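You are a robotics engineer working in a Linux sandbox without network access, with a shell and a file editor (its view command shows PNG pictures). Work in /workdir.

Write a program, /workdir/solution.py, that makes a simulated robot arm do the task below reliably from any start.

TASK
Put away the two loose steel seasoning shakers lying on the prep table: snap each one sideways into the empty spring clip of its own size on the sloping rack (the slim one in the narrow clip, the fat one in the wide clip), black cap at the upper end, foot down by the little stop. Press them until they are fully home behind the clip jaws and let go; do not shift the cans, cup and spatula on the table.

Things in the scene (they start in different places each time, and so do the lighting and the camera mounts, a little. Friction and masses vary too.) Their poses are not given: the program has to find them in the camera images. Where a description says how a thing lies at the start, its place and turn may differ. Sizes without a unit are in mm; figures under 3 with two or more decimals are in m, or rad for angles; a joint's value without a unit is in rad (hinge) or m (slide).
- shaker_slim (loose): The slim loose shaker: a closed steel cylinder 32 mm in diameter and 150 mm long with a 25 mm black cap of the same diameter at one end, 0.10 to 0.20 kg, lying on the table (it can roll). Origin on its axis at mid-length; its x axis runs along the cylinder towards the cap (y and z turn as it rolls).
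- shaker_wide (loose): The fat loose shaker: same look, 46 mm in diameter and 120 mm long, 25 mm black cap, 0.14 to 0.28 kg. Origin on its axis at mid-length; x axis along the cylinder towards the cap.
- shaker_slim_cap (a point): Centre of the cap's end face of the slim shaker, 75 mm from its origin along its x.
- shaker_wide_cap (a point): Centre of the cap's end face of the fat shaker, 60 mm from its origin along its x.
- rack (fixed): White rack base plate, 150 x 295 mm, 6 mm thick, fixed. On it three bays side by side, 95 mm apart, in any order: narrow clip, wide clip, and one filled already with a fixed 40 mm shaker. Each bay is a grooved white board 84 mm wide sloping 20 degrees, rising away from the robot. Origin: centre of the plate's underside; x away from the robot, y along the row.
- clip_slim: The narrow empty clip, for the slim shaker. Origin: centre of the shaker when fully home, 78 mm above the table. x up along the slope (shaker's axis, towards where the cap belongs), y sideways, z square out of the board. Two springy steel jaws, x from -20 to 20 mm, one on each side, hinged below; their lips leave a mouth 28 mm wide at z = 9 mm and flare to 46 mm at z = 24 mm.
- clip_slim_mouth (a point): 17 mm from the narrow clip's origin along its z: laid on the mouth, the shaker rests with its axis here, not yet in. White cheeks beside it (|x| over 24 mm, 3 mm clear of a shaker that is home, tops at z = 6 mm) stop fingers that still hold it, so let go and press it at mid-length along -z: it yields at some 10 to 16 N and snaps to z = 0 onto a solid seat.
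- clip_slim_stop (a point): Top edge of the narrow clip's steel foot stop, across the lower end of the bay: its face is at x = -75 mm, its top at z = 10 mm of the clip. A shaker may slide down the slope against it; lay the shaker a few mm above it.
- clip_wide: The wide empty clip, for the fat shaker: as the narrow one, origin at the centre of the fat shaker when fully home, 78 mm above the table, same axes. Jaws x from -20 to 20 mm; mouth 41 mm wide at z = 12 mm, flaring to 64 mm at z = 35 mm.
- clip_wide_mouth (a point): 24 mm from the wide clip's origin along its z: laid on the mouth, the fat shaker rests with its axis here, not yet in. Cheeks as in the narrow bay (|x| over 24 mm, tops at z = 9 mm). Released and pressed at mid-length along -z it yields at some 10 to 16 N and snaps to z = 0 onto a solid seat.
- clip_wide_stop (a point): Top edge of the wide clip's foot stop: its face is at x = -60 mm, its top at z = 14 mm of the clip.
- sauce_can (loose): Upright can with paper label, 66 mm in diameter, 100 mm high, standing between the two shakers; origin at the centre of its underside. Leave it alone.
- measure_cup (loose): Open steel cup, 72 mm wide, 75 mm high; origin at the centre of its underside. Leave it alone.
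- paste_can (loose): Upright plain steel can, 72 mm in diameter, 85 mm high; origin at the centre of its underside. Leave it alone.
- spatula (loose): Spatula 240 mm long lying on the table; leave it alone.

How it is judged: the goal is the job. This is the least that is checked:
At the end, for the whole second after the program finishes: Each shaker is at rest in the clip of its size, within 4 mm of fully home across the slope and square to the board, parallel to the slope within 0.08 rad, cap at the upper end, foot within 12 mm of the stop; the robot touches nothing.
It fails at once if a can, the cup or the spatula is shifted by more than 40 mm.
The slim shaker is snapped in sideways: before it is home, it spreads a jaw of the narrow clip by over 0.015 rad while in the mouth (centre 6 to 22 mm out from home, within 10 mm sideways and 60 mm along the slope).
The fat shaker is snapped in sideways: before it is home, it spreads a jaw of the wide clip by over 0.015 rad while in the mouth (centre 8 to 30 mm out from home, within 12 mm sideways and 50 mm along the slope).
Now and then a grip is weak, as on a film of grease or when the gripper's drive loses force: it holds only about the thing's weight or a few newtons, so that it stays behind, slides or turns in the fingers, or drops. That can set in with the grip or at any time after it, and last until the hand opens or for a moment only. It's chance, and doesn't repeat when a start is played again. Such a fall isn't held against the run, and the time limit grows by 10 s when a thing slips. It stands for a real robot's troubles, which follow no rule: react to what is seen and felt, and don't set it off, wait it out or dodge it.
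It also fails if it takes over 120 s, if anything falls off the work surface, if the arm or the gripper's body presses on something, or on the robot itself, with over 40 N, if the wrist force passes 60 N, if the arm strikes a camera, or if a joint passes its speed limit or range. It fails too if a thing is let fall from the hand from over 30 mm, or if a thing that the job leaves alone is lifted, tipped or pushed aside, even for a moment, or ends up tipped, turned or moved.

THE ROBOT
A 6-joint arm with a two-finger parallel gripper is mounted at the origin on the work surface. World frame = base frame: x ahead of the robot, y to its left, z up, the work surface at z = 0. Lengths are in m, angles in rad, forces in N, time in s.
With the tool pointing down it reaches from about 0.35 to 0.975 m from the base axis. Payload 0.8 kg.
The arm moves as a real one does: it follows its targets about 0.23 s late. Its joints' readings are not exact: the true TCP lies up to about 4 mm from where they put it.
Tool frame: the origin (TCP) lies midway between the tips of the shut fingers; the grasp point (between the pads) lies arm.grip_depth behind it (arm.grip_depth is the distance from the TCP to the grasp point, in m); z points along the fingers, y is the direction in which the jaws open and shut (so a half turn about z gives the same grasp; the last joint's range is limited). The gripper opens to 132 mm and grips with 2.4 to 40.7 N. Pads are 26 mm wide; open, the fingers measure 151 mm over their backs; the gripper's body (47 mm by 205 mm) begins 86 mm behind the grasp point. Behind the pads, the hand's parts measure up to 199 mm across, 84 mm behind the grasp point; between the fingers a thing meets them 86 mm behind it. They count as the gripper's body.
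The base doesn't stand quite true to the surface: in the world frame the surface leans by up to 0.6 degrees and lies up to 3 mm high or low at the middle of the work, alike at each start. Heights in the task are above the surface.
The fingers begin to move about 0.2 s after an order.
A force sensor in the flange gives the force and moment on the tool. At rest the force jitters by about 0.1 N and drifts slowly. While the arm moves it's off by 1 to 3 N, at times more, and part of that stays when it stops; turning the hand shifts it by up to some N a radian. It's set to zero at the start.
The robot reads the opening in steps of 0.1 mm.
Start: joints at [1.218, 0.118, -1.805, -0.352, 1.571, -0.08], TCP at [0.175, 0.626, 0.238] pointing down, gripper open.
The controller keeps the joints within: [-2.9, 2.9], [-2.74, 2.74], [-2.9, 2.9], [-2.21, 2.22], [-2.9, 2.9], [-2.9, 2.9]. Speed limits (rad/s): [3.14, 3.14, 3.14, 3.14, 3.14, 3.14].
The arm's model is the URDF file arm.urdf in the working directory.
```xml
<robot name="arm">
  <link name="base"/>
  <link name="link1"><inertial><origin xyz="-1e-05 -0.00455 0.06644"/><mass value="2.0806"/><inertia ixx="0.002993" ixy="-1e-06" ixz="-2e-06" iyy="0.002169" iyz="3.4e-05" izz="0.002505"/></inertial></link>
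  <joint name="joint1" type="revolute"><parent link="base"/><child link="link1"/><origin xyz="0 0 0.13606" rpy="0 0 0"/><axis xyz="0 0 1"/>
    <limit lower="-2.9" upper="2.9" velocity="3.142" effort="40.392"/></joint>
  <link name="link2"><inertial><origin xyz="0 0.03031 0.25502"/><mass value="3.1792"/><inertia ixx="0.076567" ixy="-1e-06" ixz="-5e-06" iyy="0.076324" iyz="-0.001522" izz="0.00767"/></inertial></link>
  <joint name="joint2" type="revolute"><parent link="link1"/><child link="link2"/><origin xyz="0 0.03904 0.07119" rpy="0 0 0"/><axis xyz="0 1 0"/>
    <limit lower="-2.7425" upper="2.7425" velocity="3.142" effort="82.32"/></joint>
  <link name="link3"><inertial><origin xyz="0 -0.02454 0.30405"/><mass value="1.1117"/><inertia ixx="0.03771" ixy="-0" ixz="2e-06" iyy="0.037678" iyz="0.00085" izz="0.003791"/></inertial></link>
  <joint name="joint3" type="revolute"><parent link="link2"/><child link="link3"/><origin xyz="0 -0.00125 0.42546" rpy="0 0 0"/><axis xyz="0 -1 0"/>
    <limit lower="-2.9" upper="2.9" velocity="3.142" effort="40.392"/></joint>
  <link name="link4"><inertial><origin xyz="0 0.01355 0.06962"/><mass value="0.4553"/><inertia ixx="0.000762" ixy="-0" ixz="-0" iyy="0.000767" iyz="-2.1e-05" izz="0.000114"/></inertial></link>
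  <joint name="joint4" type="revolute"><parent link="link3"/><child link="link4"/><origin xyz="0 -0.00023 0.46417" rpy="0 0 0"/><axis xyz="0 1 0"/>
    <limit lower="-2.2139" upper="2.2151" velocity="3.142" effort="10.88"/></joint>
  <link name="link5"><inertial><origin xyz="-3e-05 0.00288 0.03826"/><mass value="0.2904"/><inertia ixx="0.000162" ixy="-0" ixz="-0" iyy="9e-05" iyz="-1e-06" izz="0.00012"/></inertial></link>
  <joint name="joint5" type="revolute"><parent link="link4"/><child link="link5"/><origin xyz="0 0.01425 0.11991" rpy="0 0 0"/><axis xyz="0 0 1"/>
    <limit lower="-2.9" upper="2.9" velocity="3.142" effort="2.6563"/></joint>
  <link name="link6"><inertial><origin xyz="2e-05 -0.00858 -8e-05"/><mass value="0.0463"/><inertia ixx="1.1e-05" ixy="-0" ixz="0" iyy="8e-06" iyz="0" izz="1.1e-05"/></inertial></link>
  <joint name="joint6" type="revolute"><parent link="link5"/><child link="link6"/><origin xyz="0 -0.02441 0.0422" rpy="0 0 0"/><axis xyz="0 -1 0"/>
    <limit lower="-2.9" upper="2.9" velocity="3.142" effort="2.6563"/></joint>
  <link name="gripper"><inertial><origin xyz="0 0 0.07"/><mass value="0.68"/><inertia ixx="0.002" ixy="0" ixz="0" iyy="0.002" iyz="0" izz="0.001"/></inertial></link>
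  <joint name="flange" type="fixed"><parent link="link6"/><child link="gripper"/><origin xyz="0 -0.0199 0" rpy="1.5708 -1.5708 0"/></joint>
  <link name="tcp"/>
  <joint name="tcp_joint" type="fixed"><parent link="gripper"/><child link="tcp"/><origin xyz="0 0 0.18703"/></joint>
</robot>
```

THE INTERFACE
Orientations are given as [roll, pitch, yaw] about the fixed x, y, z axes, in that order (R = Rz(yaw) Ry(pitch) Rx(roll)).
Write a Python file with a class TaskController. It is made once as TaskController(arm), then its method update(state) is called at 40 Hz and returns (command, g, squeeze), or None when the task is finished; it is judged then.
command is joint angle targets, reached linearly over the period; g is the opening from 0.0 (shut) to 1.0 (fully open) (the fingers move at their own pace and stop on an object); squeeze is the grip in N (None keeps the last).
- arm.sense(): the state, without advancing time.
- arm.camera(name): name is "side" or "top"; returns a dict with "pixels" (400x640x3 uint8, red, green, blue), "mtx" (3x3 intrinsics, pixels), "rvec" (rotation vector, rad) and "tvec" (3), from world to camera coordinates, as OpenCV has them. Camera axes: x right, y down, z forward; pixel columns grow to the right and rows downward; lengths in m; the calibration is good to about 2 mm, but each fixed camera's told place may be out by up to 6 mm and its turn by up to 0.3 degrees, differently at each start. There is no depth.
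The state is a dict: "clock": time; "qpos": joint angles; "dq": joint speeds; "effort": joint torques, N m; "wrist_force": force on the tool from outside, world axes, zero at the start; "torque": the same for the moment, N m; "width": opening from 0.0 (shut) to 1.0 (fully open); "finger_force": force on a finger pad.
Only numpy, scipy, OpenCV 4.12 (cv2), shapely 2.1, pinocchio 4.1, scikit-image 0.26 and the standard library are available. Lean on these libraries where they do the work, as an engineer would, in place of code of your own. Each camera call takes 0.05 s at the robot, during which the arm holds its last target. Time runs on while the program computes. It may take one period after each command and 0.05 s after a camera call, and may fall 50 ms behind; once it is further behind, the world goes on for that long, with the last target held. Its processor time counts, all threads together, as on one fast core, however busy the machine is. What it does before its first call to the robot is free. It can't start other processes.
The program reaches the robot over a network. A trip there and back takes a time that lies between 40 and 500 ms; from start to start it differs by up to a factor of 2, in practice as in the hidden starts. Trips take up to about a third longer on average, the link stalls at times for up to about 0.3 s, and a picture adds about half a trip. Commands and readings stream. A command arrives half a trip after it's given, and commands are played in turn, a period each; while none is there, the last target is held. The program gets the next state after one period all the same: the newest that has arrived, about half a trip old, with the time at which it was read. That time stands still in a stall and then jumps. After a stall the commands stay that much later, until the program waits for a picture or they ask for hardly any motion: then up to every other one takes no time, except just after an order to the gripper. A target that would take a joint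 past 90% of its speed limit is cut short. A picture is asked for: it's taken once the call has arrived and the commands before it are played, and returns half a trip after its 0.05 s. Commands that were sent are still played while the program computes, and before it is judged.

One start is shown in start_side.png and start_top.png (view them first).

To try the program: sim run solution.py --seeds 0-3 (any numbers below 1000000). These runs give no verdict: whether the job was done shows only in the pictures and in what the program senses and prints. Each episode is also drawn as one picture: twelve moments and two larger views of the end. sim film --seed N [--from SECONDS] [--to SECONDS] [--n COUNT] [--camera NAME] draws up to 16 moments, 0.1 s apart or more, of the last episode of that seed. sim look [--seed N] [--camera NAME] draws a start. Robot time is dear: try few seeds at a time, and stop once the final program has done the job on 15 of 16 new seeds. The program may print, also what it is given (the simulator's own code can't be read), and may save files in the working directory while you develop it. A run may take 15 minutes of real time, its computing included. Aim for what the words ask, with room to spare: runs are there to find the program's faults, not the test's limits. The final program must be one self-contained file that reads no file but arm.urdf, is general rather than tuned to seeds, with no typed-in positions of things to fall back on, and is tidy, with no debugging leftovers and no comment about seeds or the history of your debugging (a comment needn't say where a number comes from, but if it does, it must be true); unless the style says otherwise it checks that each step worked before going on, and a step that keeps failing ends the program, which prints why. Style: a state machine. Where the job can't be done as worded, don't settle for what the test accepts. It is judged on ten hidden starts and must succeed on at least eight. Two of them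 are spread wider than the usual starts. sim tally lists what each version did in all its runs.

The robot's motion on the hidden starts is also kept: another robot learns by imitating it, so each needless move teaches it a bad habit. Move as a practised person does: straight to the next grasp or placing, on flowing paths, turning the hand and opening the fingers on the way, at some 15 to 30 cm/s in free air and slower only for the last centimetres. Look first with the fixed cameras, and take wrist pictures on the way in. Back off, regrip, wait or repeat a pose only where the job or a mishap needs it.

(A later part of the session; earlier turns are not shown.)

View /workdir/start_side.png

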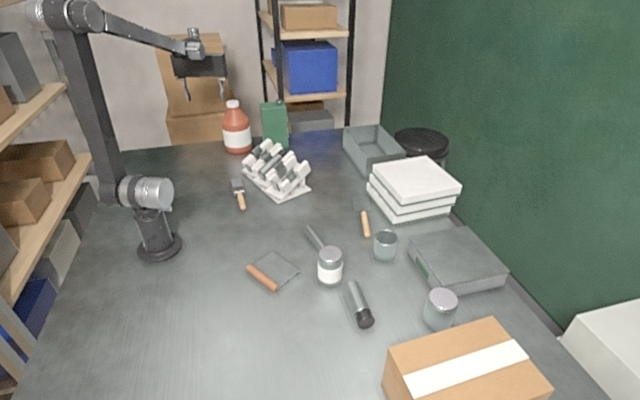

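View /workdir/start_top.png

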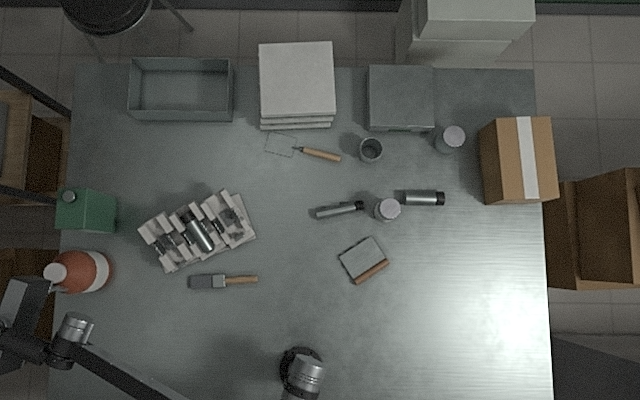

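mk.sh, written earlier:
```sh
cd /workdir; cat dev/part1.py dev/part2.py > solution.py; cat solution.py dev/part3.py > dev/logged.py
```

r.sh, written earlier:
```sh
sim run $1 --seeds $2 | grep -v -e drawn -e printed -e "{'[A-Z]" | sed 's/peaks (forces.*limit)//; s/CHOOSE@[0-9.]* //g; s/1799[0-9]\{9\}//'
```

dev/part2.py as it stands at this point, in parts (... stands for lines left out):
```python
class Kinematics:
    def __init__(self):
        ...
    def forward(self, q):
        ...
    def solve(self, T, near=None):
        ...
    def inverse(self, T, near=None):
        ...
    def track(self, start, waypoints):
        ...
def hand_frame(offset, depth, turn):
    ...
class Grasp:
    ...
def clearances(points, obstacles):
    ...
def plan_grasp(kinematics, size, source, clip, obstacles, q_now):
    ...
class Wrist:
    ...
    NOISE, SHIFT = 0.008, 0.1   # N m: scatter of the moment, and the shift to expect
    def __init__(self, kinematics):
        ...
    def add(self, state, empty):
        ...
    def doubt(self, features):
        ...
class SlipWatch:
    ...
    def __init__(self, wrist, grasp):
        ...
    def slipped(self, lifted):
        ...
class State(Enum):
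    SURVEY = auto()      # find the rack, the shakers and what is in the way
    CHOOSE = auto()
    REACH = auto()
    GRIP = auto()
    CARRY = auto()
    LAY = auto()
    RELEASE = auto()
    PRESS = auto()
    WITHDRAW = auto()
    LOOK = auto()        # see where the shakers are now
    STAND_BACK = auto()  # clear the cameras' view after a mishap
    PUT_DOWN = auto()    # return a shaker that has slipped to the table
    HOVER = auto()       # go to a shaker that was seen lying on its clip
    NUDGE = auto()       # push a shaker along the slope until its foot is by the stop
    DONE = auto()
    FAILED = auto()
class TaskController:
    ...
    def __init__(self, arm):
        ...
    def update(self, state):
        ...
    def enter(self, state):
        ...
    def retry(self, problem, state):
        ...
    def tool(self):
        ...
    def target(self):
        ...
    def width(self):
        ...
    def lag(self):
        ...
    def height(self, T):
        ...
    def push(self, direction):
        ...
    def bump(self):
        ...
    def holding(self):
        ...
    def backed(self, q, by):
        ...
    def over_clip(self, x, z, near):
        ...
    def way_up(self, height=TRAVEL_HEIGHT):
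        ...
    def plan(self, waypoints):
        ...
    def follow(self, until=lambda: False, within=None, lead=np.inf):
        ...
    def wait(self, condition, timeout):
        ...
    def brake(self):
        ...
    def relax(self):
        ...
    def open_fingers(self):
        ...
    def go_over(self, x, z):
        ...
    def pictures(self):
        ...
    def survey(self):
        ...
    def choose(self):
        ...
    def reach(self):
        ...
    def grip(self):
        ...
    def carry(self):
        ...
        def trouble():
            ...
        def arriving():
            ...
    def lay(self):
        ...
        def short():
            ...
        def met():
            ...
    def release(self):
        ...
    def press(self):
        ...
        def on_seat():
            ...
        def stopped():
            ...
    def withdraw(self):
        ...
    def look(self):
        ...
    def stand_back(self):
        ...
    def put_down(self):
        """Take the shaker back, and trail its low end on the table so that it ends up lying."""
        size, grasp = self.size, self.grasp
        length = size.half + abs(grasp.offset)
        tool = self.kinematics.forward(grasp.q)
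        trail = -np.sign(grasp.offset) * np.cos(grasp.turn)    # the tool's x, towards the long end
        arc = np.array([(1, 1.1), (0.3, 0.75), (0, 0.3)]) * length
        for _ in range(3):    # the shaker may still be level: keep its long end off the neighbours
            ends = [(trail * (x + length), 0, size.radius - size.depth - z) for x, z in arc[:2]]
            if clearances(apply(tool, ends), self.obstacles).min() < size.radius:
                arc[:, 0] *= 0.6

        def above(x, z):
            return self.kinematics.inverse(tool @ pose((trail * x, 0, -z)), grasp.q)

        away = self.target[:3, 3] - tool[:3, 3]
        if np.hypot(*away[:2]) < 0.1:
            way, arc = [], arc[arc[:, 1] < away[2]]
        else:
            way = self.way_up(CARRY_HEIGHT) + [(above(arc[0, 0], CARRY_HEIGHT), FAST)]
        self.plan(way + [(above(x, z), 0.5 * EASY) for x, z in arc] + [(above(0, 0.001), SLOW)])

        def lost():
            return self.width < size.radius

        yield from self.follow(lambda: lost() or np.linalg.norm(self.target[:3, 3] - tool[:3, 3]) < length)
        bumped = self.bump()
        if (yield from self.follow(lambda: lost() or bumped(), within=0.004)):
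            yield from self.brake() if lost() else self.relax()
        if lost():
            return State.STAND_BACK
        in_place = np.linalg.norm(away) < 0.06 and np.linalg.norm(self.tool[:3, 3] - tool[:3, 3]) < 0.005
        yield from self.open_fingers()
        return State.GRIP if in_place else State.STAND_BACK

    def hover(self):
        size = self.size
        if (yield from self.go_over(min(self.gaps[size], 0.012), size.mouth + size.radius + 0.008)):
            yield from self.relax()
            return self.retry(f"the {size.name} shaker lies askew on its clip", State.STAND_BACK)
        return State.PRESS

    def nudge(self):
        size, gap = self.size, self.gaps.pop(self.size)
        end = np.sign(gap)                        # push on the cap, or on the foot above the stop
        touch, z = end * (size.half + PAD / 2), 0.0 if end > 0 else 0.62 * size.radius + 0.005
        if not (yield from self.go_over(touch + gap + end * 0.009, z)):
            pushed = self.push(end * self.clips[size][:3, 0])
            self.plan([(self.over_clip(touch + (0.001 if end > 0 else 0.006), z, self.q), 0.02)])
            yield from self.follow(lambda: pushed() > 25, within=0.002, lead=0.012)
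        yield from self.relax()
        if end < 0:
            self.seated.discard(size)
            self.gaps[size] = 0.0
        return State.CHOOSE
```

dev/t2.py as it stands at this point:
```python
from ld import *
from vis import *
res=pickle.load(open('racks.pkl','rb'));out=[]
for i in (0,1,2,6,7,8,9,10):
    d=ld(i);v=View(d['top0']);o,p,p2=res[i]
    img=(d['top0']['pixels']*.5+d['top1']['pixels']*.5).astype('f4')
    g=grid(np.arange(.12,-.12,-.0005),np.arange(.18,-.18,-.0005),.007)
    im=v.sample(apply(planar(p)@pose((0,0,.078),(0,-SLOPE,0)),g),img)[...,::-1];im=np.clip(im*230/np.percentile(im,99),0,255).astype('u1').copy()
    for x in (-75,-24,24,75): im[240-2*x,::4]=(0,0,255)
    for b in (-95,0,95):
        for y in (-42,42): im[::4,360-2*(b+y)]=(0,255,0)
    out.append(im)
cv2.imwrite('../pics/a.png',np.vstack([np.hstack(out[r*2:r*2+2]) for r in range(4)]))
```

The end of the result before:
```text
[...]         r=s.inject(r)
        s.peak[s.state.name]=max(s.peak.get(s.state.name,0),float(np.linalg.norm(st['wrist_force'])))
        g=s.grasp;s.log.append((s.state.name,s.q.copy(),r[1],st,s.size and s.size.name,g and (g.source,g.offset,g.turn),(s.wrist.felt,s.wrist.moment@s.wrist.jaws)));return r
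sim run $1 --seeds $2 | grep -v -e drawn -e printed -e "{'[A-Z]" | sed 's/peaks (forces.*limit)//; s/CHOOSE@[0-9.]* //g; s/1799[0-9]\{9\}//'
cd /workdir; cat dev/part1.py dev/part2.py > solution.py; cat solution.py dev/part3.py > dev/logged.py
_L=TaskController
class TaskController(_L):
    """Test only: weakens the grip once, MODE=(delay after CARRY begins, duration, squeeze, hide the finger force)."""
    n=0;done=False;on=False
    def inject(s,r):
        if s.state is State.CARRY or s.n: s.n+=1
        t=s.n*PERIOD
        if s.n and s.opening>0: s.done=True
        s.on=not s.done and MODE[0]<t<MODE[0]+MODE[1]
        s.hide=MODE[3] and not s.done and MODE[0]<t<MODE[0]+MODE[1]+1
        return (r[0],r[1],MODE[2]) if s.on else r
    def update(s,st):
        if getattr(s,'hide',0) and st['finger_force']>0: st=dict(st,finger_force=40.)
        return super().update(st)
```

```bash
cd /workdir && python - <<'E'
s=open('dev/part2.py').read()
old=s[s.index("        arc = np.array([(1, 1.1)"):s.index("        def lost():")]
new='''        # Rows of (aside, above, tilt). The tilt keeps a shaker that hangs straight down from landing on end.
        arc = np.array([(length, 1.1 * length, 0.55), (0.3 * length, 0.75 * length, 0.45), (0, 0.3 * length, 0)])
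        for _ in range(3):    # the shaker may still be level: keep its long end off the neighbours
            ends = [(trail * (x + length), 0, size.radius - size.depth - z) for x, z, _ in arc[:2]]
            if clearances(apply(tool, ends), self.obstacles).min() < size.radius:
                arc[:, 0] *= 0.6

        def above(x, z, tilt=0.0):
            return self.kinematics.inverse(tool @ pose((trail * x, 0, -z), pitch=trail * tilt), grasp.q)

        away = self.target[:3, 3] - tool[:3, 3]
        if np.hypot(*away[:2]) < 0.1:
            way, arc = [], arc[arc[:, 1] < away[2]]
        else:
            way = self.way_up(CARRY_HEIGHT) + [(above(arc[0, 0], CARRY_HEIGHT), FAST)]
        self.plan(way + [(above(*row), 0.5 * EASY) for row in arc] + [(above(0, 0.001), SLOW)])

'''
s=s.replace(old,new)
old=s[s.index("    def nudge(self):"):]
new='''    def nudge(self):
        size, gap = self.size, self.gaps[self.size]
        end = np.sign(gap)                        # push on the cap, or on the foot above the stop
        touch, z = end * (size.half + PAD / 2 + 0.003), 0.0 if end > 0 else 0.62 * size.radius + 0.005
        start = touch + gap + end * 0.008
        if (yield from self.go_over(start, z)):
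            yield from self.relax()
            return self.retry(f"the hand met something beside the {size.name} shaker", State.STAND_BACK)
        pushed = self.push(end * self.clips[size][:3, 0])
        self.plan([(self.over_clip(touch + (0.002 if end > 0 else 0.006), z, self.q), 0.02)])
        yield from self.follow(lambda: pushed() > 20, within=0.004, lead=0.012)
        self.plan([(self.over_clip(start, z, self.q), SLOW)])
        yield from self.follow()
        self.seated.discard(size)
        self.gaps[size] = 0.0
        return State.HOVER
'''
s=s.replace(old,new)
open('dev/part2.py','w').write(s)
E
tail -n 25 dev/inj_e.py; sh dev/mk.sh; sim tally | tail -40
```

```text
    def enter(s,state):
        s.ev.append('%s@%.1f'%(state.name,s.reading['clock']))
        if state is State.GRIP:
            g=s.grasp;s.ev.append('[%s off%.0f m%.0f clr%.0f q6 %.2f]'%(g.size.name,g.offset*1e3,g.margin*1e3,g.clearance*1e3,g.q[5]))
        if state is State.LAY: s.ev.append('[w %.1f sk %.2f]'%(s.width*1e3,s.grasp.skew))
        if state is State.CHOOSE and s.state is State.PRESS: s.ev.append('[seat %.1f]'%((s.height(s.tool)-s.size.radius)*1e3))
        super().enter(state)
    def inject(s,r): return r
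    def update(s,st):
        try: r=super().update(st)
        except Exception:
            import traceback;traceback.print_exc();print(traceback.format_exc());r=None
        if r is None:
            print(s.id,' '.join(s.ev));print({k:round(v) for k,v in s.peak.items() if v>6})
            pickle.dump((s.log,s.pics,dict(C=s.corrections,clips={k.name:v for k,v in s.clips.items()})),open('data/r%d.pkl'%s.id,'wb'));return None
        r=s.inject(r)
        s.peak[s.state.name]=max(s.peak.get(s.state.name,0),float(np.linalg.norm(st['wrist_force'])))
        g=s.grasp;s.log.append((s.state.name,s.q.copy(),r[1],st,s.size and s.size.name,g and (g.source,g.offset,g.turn),(s.wrist.felt,s.wrist.moment@s.wrist.jaws)));return r
_f=find_in_clip;_n=[0]
def find_in_clip(top,size,clip):
    g=_f(top,size,clip)
    if size is not FILLED:
        _n[0]+=1
        if _n[0]<=2: return g+.013
    return g
versions 1-1: 12 runs
version 2, dev/exp.py: 1 runs, on seeds 2; peak wrist force 35 N, highest fall 2 mm, largest shift of a thing to be left alone 0 mm
version 3, dev/touch.py: 3 runs, on seeds 0-2; peak wrist force 37 N, highest fall 0 mm, largest shift of a thing to be left alone 0 mm
version 4, dev/logged.py: 4 runs, on seeds 0-3; peak wrist force 18 N, highest fall 4 mm, largest shift of a thing to be left alone 0 mm
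version 5, dev/logged.py: 8 runs, on seeds 2,4-10; peak wrist force 23 N, highest fall 3 mm, largest shift of a thing to be left alone 0 mm
version 6, dev/inj_a.py: 3 runs, on seeds 11-13; peak wrist force 19 N, highest fall 6 mm, largest shift of a thing to be left alone 4 mm
version 7, dev/inj_b.py: 2 runs, on seeds 14-15; peak wrist force 24 N, highest fall 17 mm, largest shift of a thing to be left alone 6 mm
version 8, dev/inj_c.py: 3 runs, on seeds 16-18; peak wrist force 17 N, highest fall 3 mm, largest shift of a thing to be left alone 0 mm
version 9, dev/logged.py: 16 runs, on seeds 20-35; peak wrist force 23 N, highest fall 5 mm, largest shift of a thing to be left alone 0 mm
version 10, dev/inj_b.py: 2 runs, on seeds 14-15; peak wrist force 39 N, highest fall 20 mm, largest shift of a thing to be left alone 0 mm
version 11, dev/inj_c.py: 2 runs, on seeds 17,27; peak wrist force 15 N, highest fall 90 mm, largest shift of a thing to be left alone 0 mm
version 12, dev/inj_d.py: 1 runs, on seeds 25; peak wrist force 35 N, highest fall 1 mm, largest shift of a thing to be left alone 0 mm
version 13, dev/inj_e.py: 1 runs, on seeds 30; peak wrist force 15 N, highest fall 3 mm, largest shift of a thing to be left alone 0 mm
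The program as it stands hasn't run.
```

```bash
cd /workdir && tail -n 7 dev/inj_e.py > dev/fake_gap.py && cat dev/logged.py dev/fake_gap.py > dev/inj_e.py && grep MODE= dev/inj_b.py | tail -1; M=$(grep '^MODE=' dev/inj_b.py); (cat dev/logged.py; echo "$M"; cat dev/inj.py) > dev/inj_b.py; sh dev/r.sh dev/inj_e.py 30; sh dev/r.sh dev/inj_b.py 15
```

```text
    """Test only: weakens the grip once, MODE=(delay after CARRY begins, duration, squeeze, hide the finger force)."""
seed 30: ran (51.4 s, 0.73 s of it while the program computed)
  : {'wrist_N': 14.13, 'joint_speed': 0.57}
    29.4 s: the slim shaker's foot is too far from the stop
    38.4 s: the wide shaker's foot is too far from the stop
    Both shakers are home; feet from the stops: slim -1 mm, wide -1 mm
    160418 REACH@1.3 GRIP@5.2 [slim off38 m18 clr78 q6 -2.00] CARRY@5.9 LAY@9.1 [w 31.3 sk 0.00] RELEASE@9.9 PRESS@11.2 [seat -0.1] REACH@12.9 GRIP@17.4 [wide off-51 m18 clr63 q6 0.59] CARRY@18.1 LAY@23.2 [w 45.1 sk 0.00] RELEASE@24.2 PRESS@25.6 [seat 0.9] WITHDRAW@27.5 LOOK@28.7 NUDGE@29.4 HOVER@34.0 PRESS@36.8 [seat -0.4] NUDGE@38.4 HOVER@43.4 PRESS@46.2 [seat 0.8] WITHDRAW@48.0 LOOK@49.1 DONE@49.9
1 run
seed 15: ran (50.93 s, 1.18 s of it while the program computed)
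  : {'wrist_N': 33.24, 'joint_speed': 0.29}
    10.3 s: the wide shaker caught on the rack
    Both shakers are home; feet from the stops: slim -1 mm, wide -1 mm
    982075 REACH@1.6 GRIP@5.6 [wide off38 m18 clr55 q6 0.06] CARRY@6.3 LAY@9.5 [w 45.3 sk 0.00] PUT_DOWN@10.3 STAND_BACK@16.8 LOOK@19.5 REACH@21.5 GRIP@24.7 [wide off38 m18 clr60 q6 0.07] CARRY@25.4 LAY@28.6 [w 45.3 sk 0.00] RELEASE@29.6 PRESS@31.1 [seat 0.5] REACH@33.1 GRIP@37.9 [slim off38 m18 clr79 q6 -2.03] CARRY@38.6 LAY@43.4 [w 31.5 sk 0.00] RELEASE@44.2 PRESS@45.6 [seat -0.3] WITHDRAW@47.3 LOOK@48.5 DONE@49.4
1 run
```

```bash
cd /workdir && sim film --seed 15 --from 8 --to 19 --n 12 --camera side; sim tally | tail -4
```

```text
picture: /workdir/pics/part_5_15.png
version 13, dev/inj_e.py: 1 runs, on seeds 30; peak wrist force 15 N, highest fall 3 mm, largest shift of a thing to be left alone 0 mm
version 14, dev/inj_e.py: 1 runs, on seeds 30; peak wrist force 14 N, highest fall 2 mm, largest shift of a thing to be left alone 0 mm
version 15, dev/inj_b.py: 1 runs, on seeds 15; peak wrist force 33 N, highest fall 3 mm, largest shift of a thing to be left alone 0 mm
The program as it stands hasn't run.
```

View /workdir/pics/part_5_15.png

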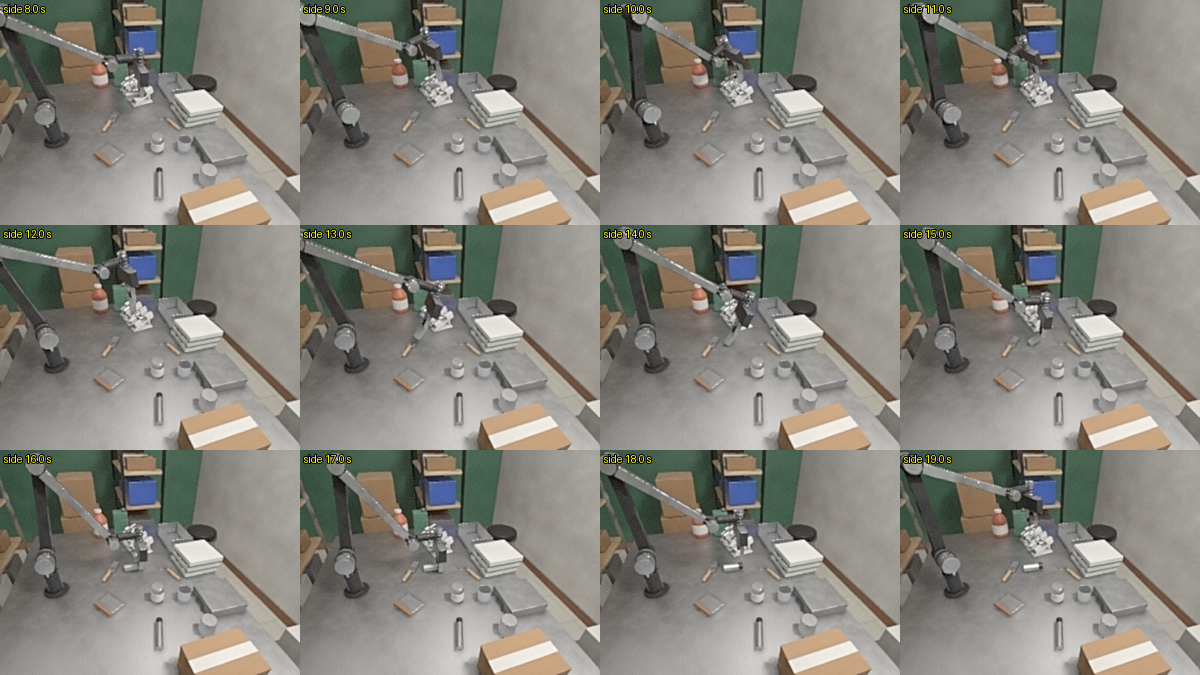

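```bash
cd /workdir && python - <<'E'
import ast,re
s=open('solution.py').read();t=ast.parse(s)
names=[]
for n in ast.walk(t):
    if isinstance(n,(ast.FunctionDef,ast.ClassDef)):names.append(n.name)
    if isinstance(n,(ast.Import,ast.ImportFrom)):names+=[a.asname or a.name for a in n.names]
    if isinstance(n,ast.Name) and isinstance(n.ctx,ast.Store):names.append(n.id)
    if isinstance(n,ast.Attribute) and isinstance(n.ctx,ast.Store):names.append(n.attr)
print([n for n in set(names) if len(re.findall(r'\b'+n+r'\b',s))<2])
print(max(map(len,s.splitlines())), re.findall(r'(?i)seed|dbg|debug|todo|open\(',s))
E
sim run solution.py --seeds 100-107 | grep -v drawn
```

```text
['nudge', 'TaskController', 'lay', 'hover', 'release', 'update', 'choose', 'put_down', 'stand_back', 'carry', 'withdraw', 'press']
118 []
seed 100: ran (31.31 s, 0.95 s of it while the program computed)
  peaks (forces smoothed over 0.04 s; joint_speed as a share of its limit): {'wrist_N': 13.88, 'joint_speed': 0.48}
  printed:
    Both shakers are home; feet from the stops: slim -1 mm, wide -1 mm
seed 101: ran (30.75 s, 1.21 s of it while the program computed)
  peaks (forces smoothed over 0.04 s; joint_speed as a share of its limit): {'wrist_N': 16.2, 'joint_speed': 0.54}
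  printed:
    Both shakers are home; feet from the stops: slim -1 mm, wide -2 mm
seed 102: ran (32.73 s, 1.2 s of it while the program computed)
  peaks (forces smoothed over 0.04 s; joint_speed as a share of its limit): {'wrist_N': 18.26, 'joint_speed': 0.48}
  printed:
    Both shakers are home; feet from the stops: slim 1 mm, wide 1 mm
seed 103: ran (32.52 s, 0.71 s of it while the program computed)
  peaks (forces smoothed over 0.04 s; joint_speed as a share of its limit): {'wrist_N': 16.34, 'joint_speed': 0.57}
  printed:
    Both shakers are home; feet from the stops: slim -1 mm, wide -2 mm
seed 104: ran (33.78 s, 0.82 s of it while the program computed)
  peaks (forces smoothed over 0.04 s; joint_speed as a share of its limit): {'wrist_N': 17.95, 'joint_speed': 0.29}
  printed:
    20.0 s: the slim shaker slipped
    Both shakers are home; feet from the stops: slim -1 mm, wide 0 mm
seed 105: ran (33.0 s, 0.87 s of it while the program computed)
  peaks (forces smoothed over 0.04 s; joint_speed as a share of its limit): {'wrist_N': 12.68, 'joint_speed': 0.58}
  printed:
    Both shakers are home; feet from the stops: slim 1 mm, wide 1 mm
seed 106: ran (32.71 s, 0.92 s of it while the program computed)
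  peaks (forces smoothed over 0.04 s; joint_speed as a share of its limit): {'wrist_N': 14.47, 'joint_speed': 0.6}
  printed:
    Both shakers are home; feet from the stops: slim 1 mm, wide 0 mm
seed 107: ran (32.97 s, 0.82 s of it while the program computed)
  peaks (forces smoothed over 0.04 s; joint_speed as a share of its limit): {'wrist_N': 21.98, 'joint_speed': 0.33}
  printed:
    Both shakers are home; feet from the stops: slim -2 mm, wide -1 mm
8 run
```

```bash
cd /workdir && sim run solution.py --seeds 108-115 | grep -v -e printed; sim tally | tail -3; ls -t pics | head -20
```

```text
seed 108: ran (33.97 s, 1.3 s of it while the program computed)
  peaks (forces smoothed over 0.04 s; joint_speed as a share of its limit): {'wrist_N': 17.09, 'joint_speed': 0.33}
    Both shakers are home; feet from the stops: slim -1 mm, wide -1 mm
seed 109: ran (34.88 s, 1.27 s of it while the program computed)
  peaks (forces smoothed over 0.04 s; joint_speed as a share of its limit): {'wrist_N': 20.81, 'joint_speed': 0.38}
    Both shakers are home; feet from the stops: slim 1 mm, wide 1 mm
seed 110: ran (34.07 s, 1.07 s of it while the program computed)
  peaks (forces smoothed over 0.04 s; joint_speed as a share of its limit): {'wrist_N': 13.12, 'joint_speed': 0.4}
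    Both shakers are home; feet from the stops: slim -2 mm, wide -1 mm
seed 111: ran (33.59 s, 1.45 s of it while the program computed)
  peaks (forces smoothed over 0.04 s; joint_speed as a share of its limit): {'wrist_N': 17.12, 'joint_speed': 0.38}
    Both shakers are home; feet from the stops: slim -2 mm, wide -2 mm
seed 112: ran (31.77 s, 0.91 s of it while the program computed)
  peaks (forces smoothed over 0.04 s; joint_speed as a share of its limit): {'wrist_N': 14.08, 'joint_speed': 0.49}
    Both shakers are home; feet from the stops: slim -2 mm, wide -1 mm
seed 113: ran (31.02 s, 1.06 s of it while the program computed)
  peaks (forces smoothed over 0.04 s; joint_speed as a share of its limit): {'wrist_N': 19.68, 'joint_speed': 0.28}
    Both shakers are home; feet from the stops: slim 0 mm, wide 0 mm
seed 114: ran (33.8 s, 0.93 s of it while the program computed)
  peaks (forces smoothed over 0.04 s; joint_speed as a share of its limit): {'wrist_N': 20.32, 'joint_speed': 0.34}
    Both shakers are home; feet from the stops: slim -0 mm, wide -1 mm
seed 115: ran (31.15 s, 0.96 s of it while the program computed)
  peaks (forces smoothed over 0.04 s; joint_speed as a share of its limit): {'wrist_N': 15.66, 'joint_speed': 0.26}
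    Both shakers are home; feet from the stops: slim -1 mm, wide -1 mm
seed 108 drawn, picture: /workdir/pics/film_76_108.png
seed 109 drawn, picture: /workdir/pics/film_76_109.png
seed 110 drawn, picture: /workdir/pics/film_76_110.png
seed 111 drawn, picture: /workdir/pics/film_76_111.png
seed 112 drawn, picture: /workdir/pics/film_76_112.png
seed 113 drawn, picture: /workdir/pics/film_76_113.png
seed 114 drawn, picture: /workdir/pics/film_76_114.png
seed 115 drawn, picture: /workdir/pics/film_76_115.png
8 run
version 14, dev/inj_e.py: 1 runs, on seeds 30; peak wrist force 14 N, highest fall 2 mm, largest shift of a thing to be left alone 0 mm
version 15, dev/inj_b.py: 1 runs, on seeds 15; peak wrist force 33 N, highest fall 3 mm, largest shift of a thing to be left alone 0 mm
version 16, solution.py as it stands: 16 runs, on seeds 100-115; peak wrist force 22 N, highest fall 4 mm, largest shift of a thing to be left alone 0 mm
film_76_115.png
film_76_114.png
film_76_113.png
film_76_112.png
film_76_111.png
film_76_110.png
film_76_109.png
film_76_108.png
film_68_107.png
film_68_106.png
film_68_105.png
film_68_104.png
film_68_103.png
film_68_102.png
film_68_101.png
film_68_100.png
part_5_15.png
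film_60_15.png
film_59_30.png
a.png
```

View /workdir/pics/film_68_104.png

```bash
cd /workdir && python -c "
import cv2;print(cv2.imread('pics/film_68_104.png').shape)"
```

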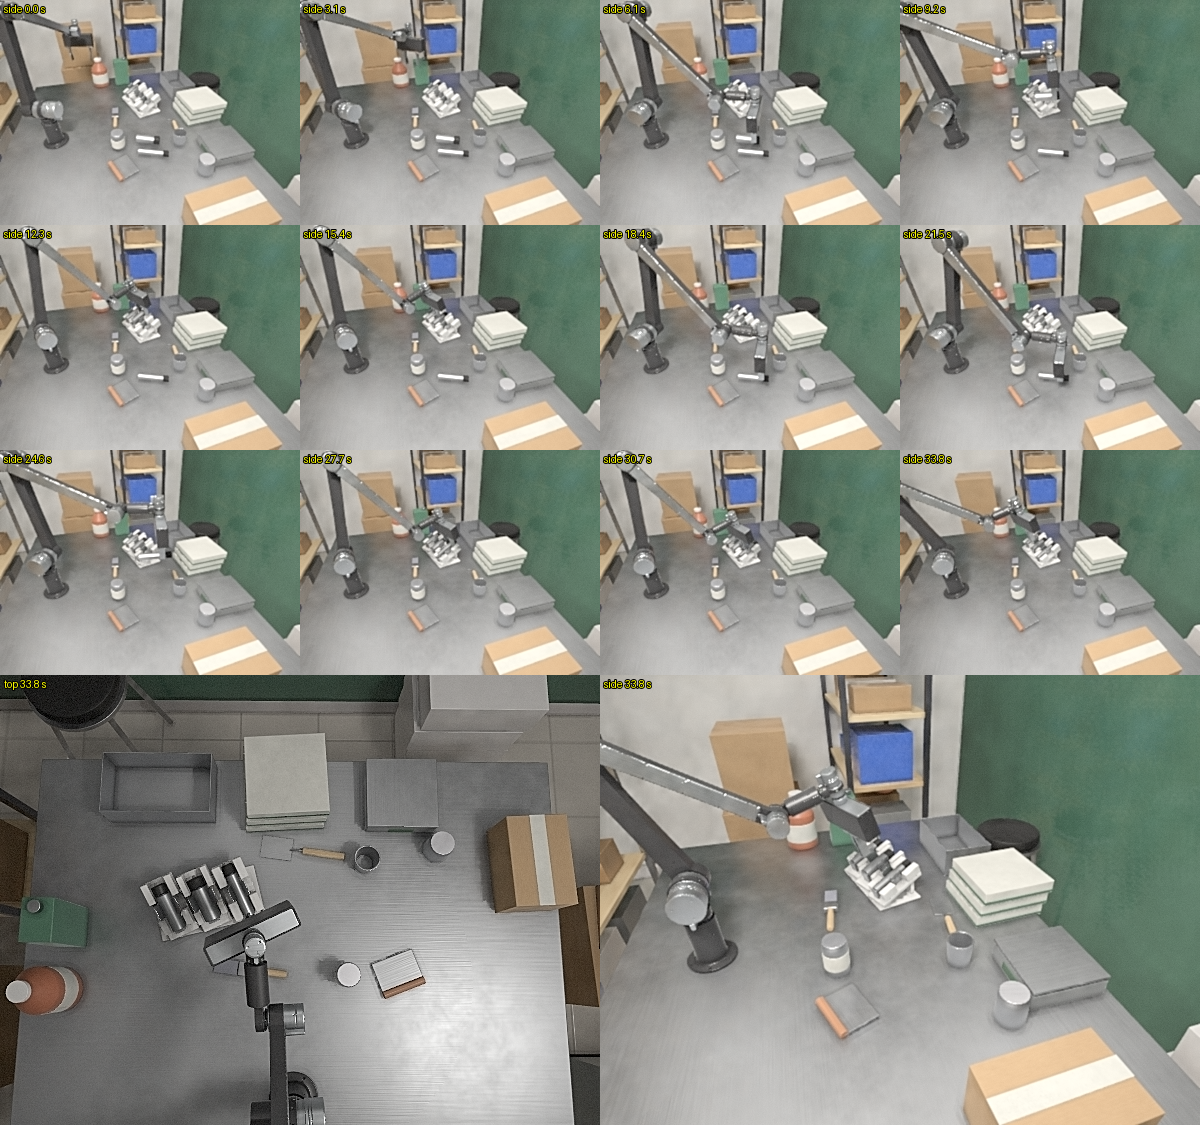

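```text
(1125, 1200, 3)
```

```bash
cd /workdir && python - <<'E'
import cv2,glob,numpy as np
t=[]
for s in range(100,116):
    im=cv2.imread(glob.glob(f'pics/film_*_{s}.png')[0])[675:,:600]
    c=cv2.resize(im[130:320,90:320],None,fx=1.8,fy=1.8,interpolation=cv2.INTER_CUBIC)
    cv2.putText(c,str(s),(4,18),0,.6,(0,255,255),2);t.append(c)
cv2.imwrite('pics/a.png',np.vstack([np.hstack(t[i:i+4]) for i in range(0,16,4)]))
E
```

View /workdir/pics/a.png

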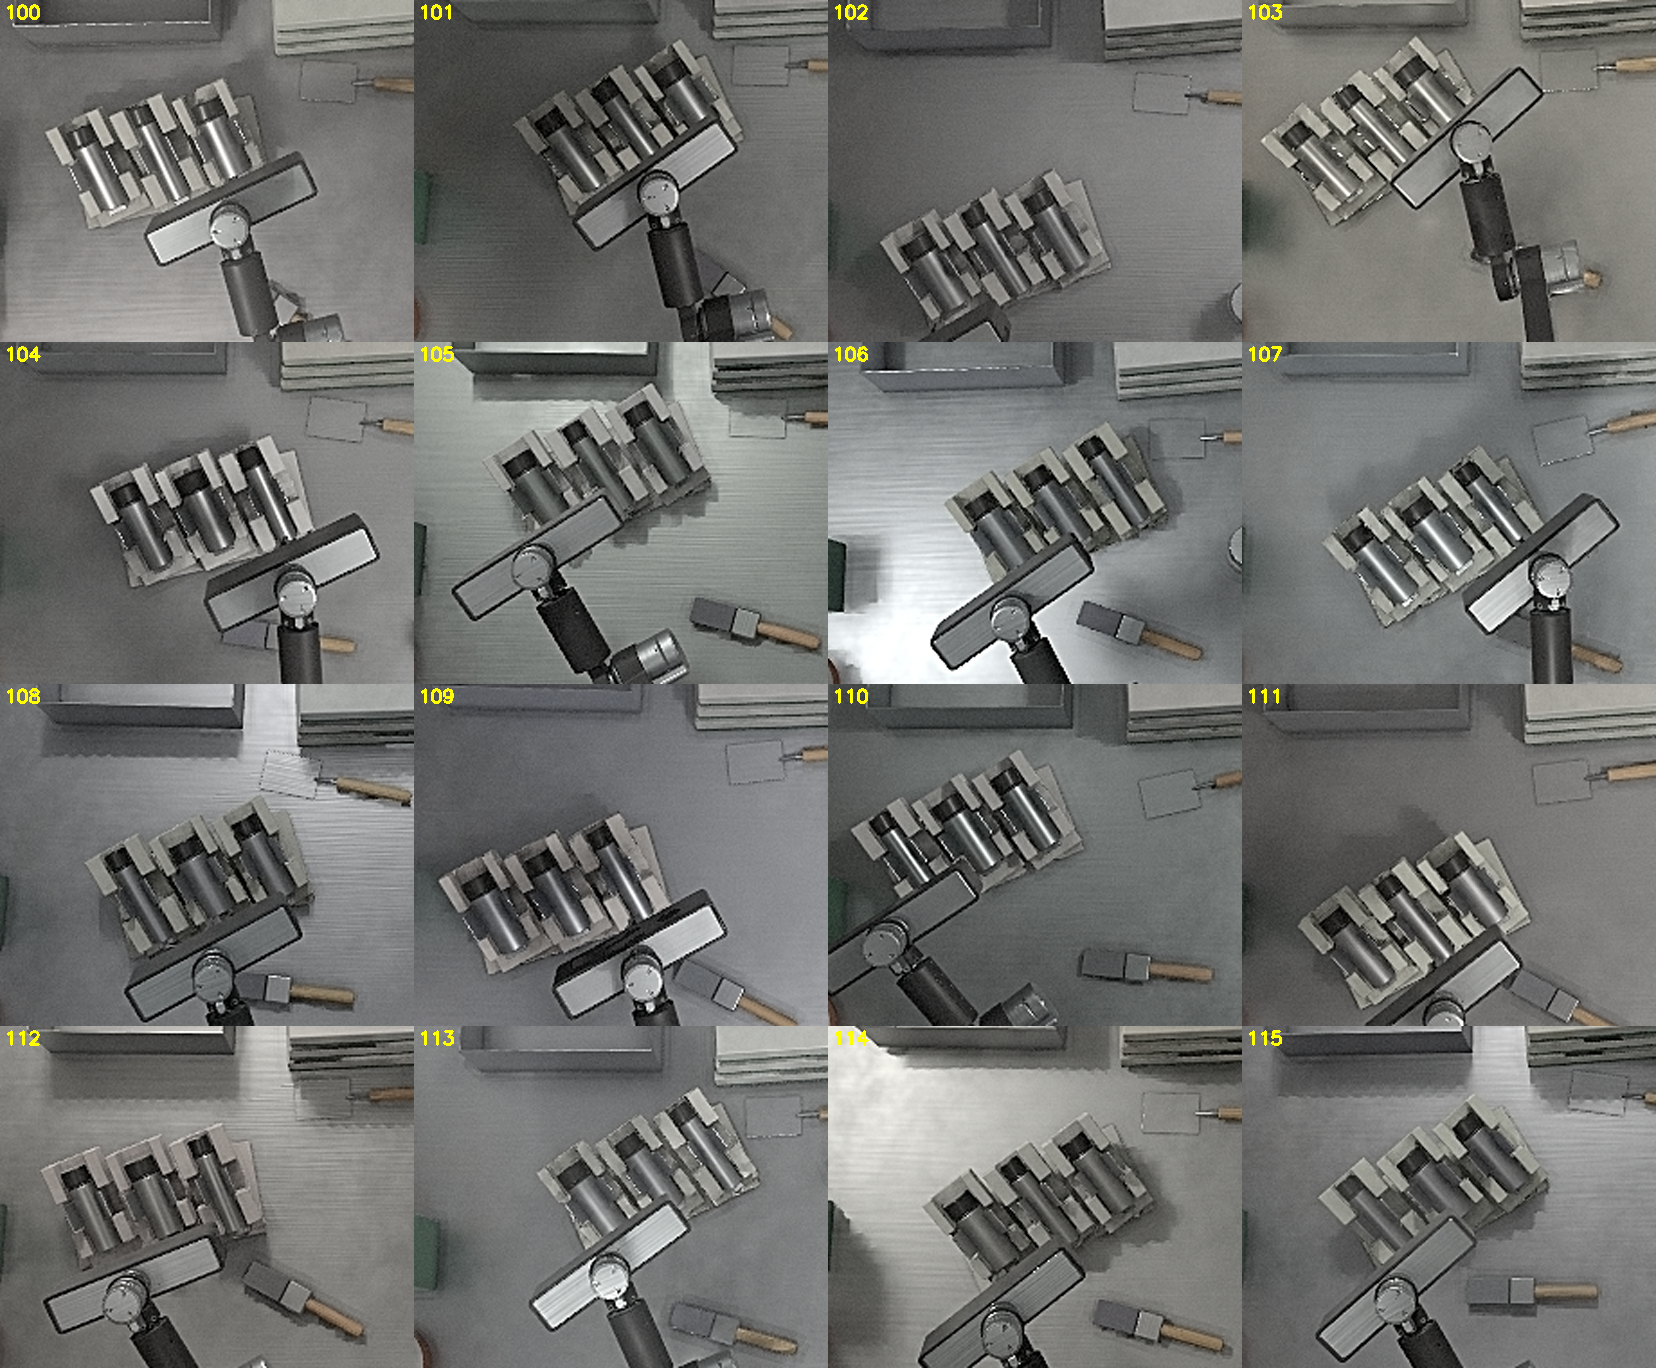

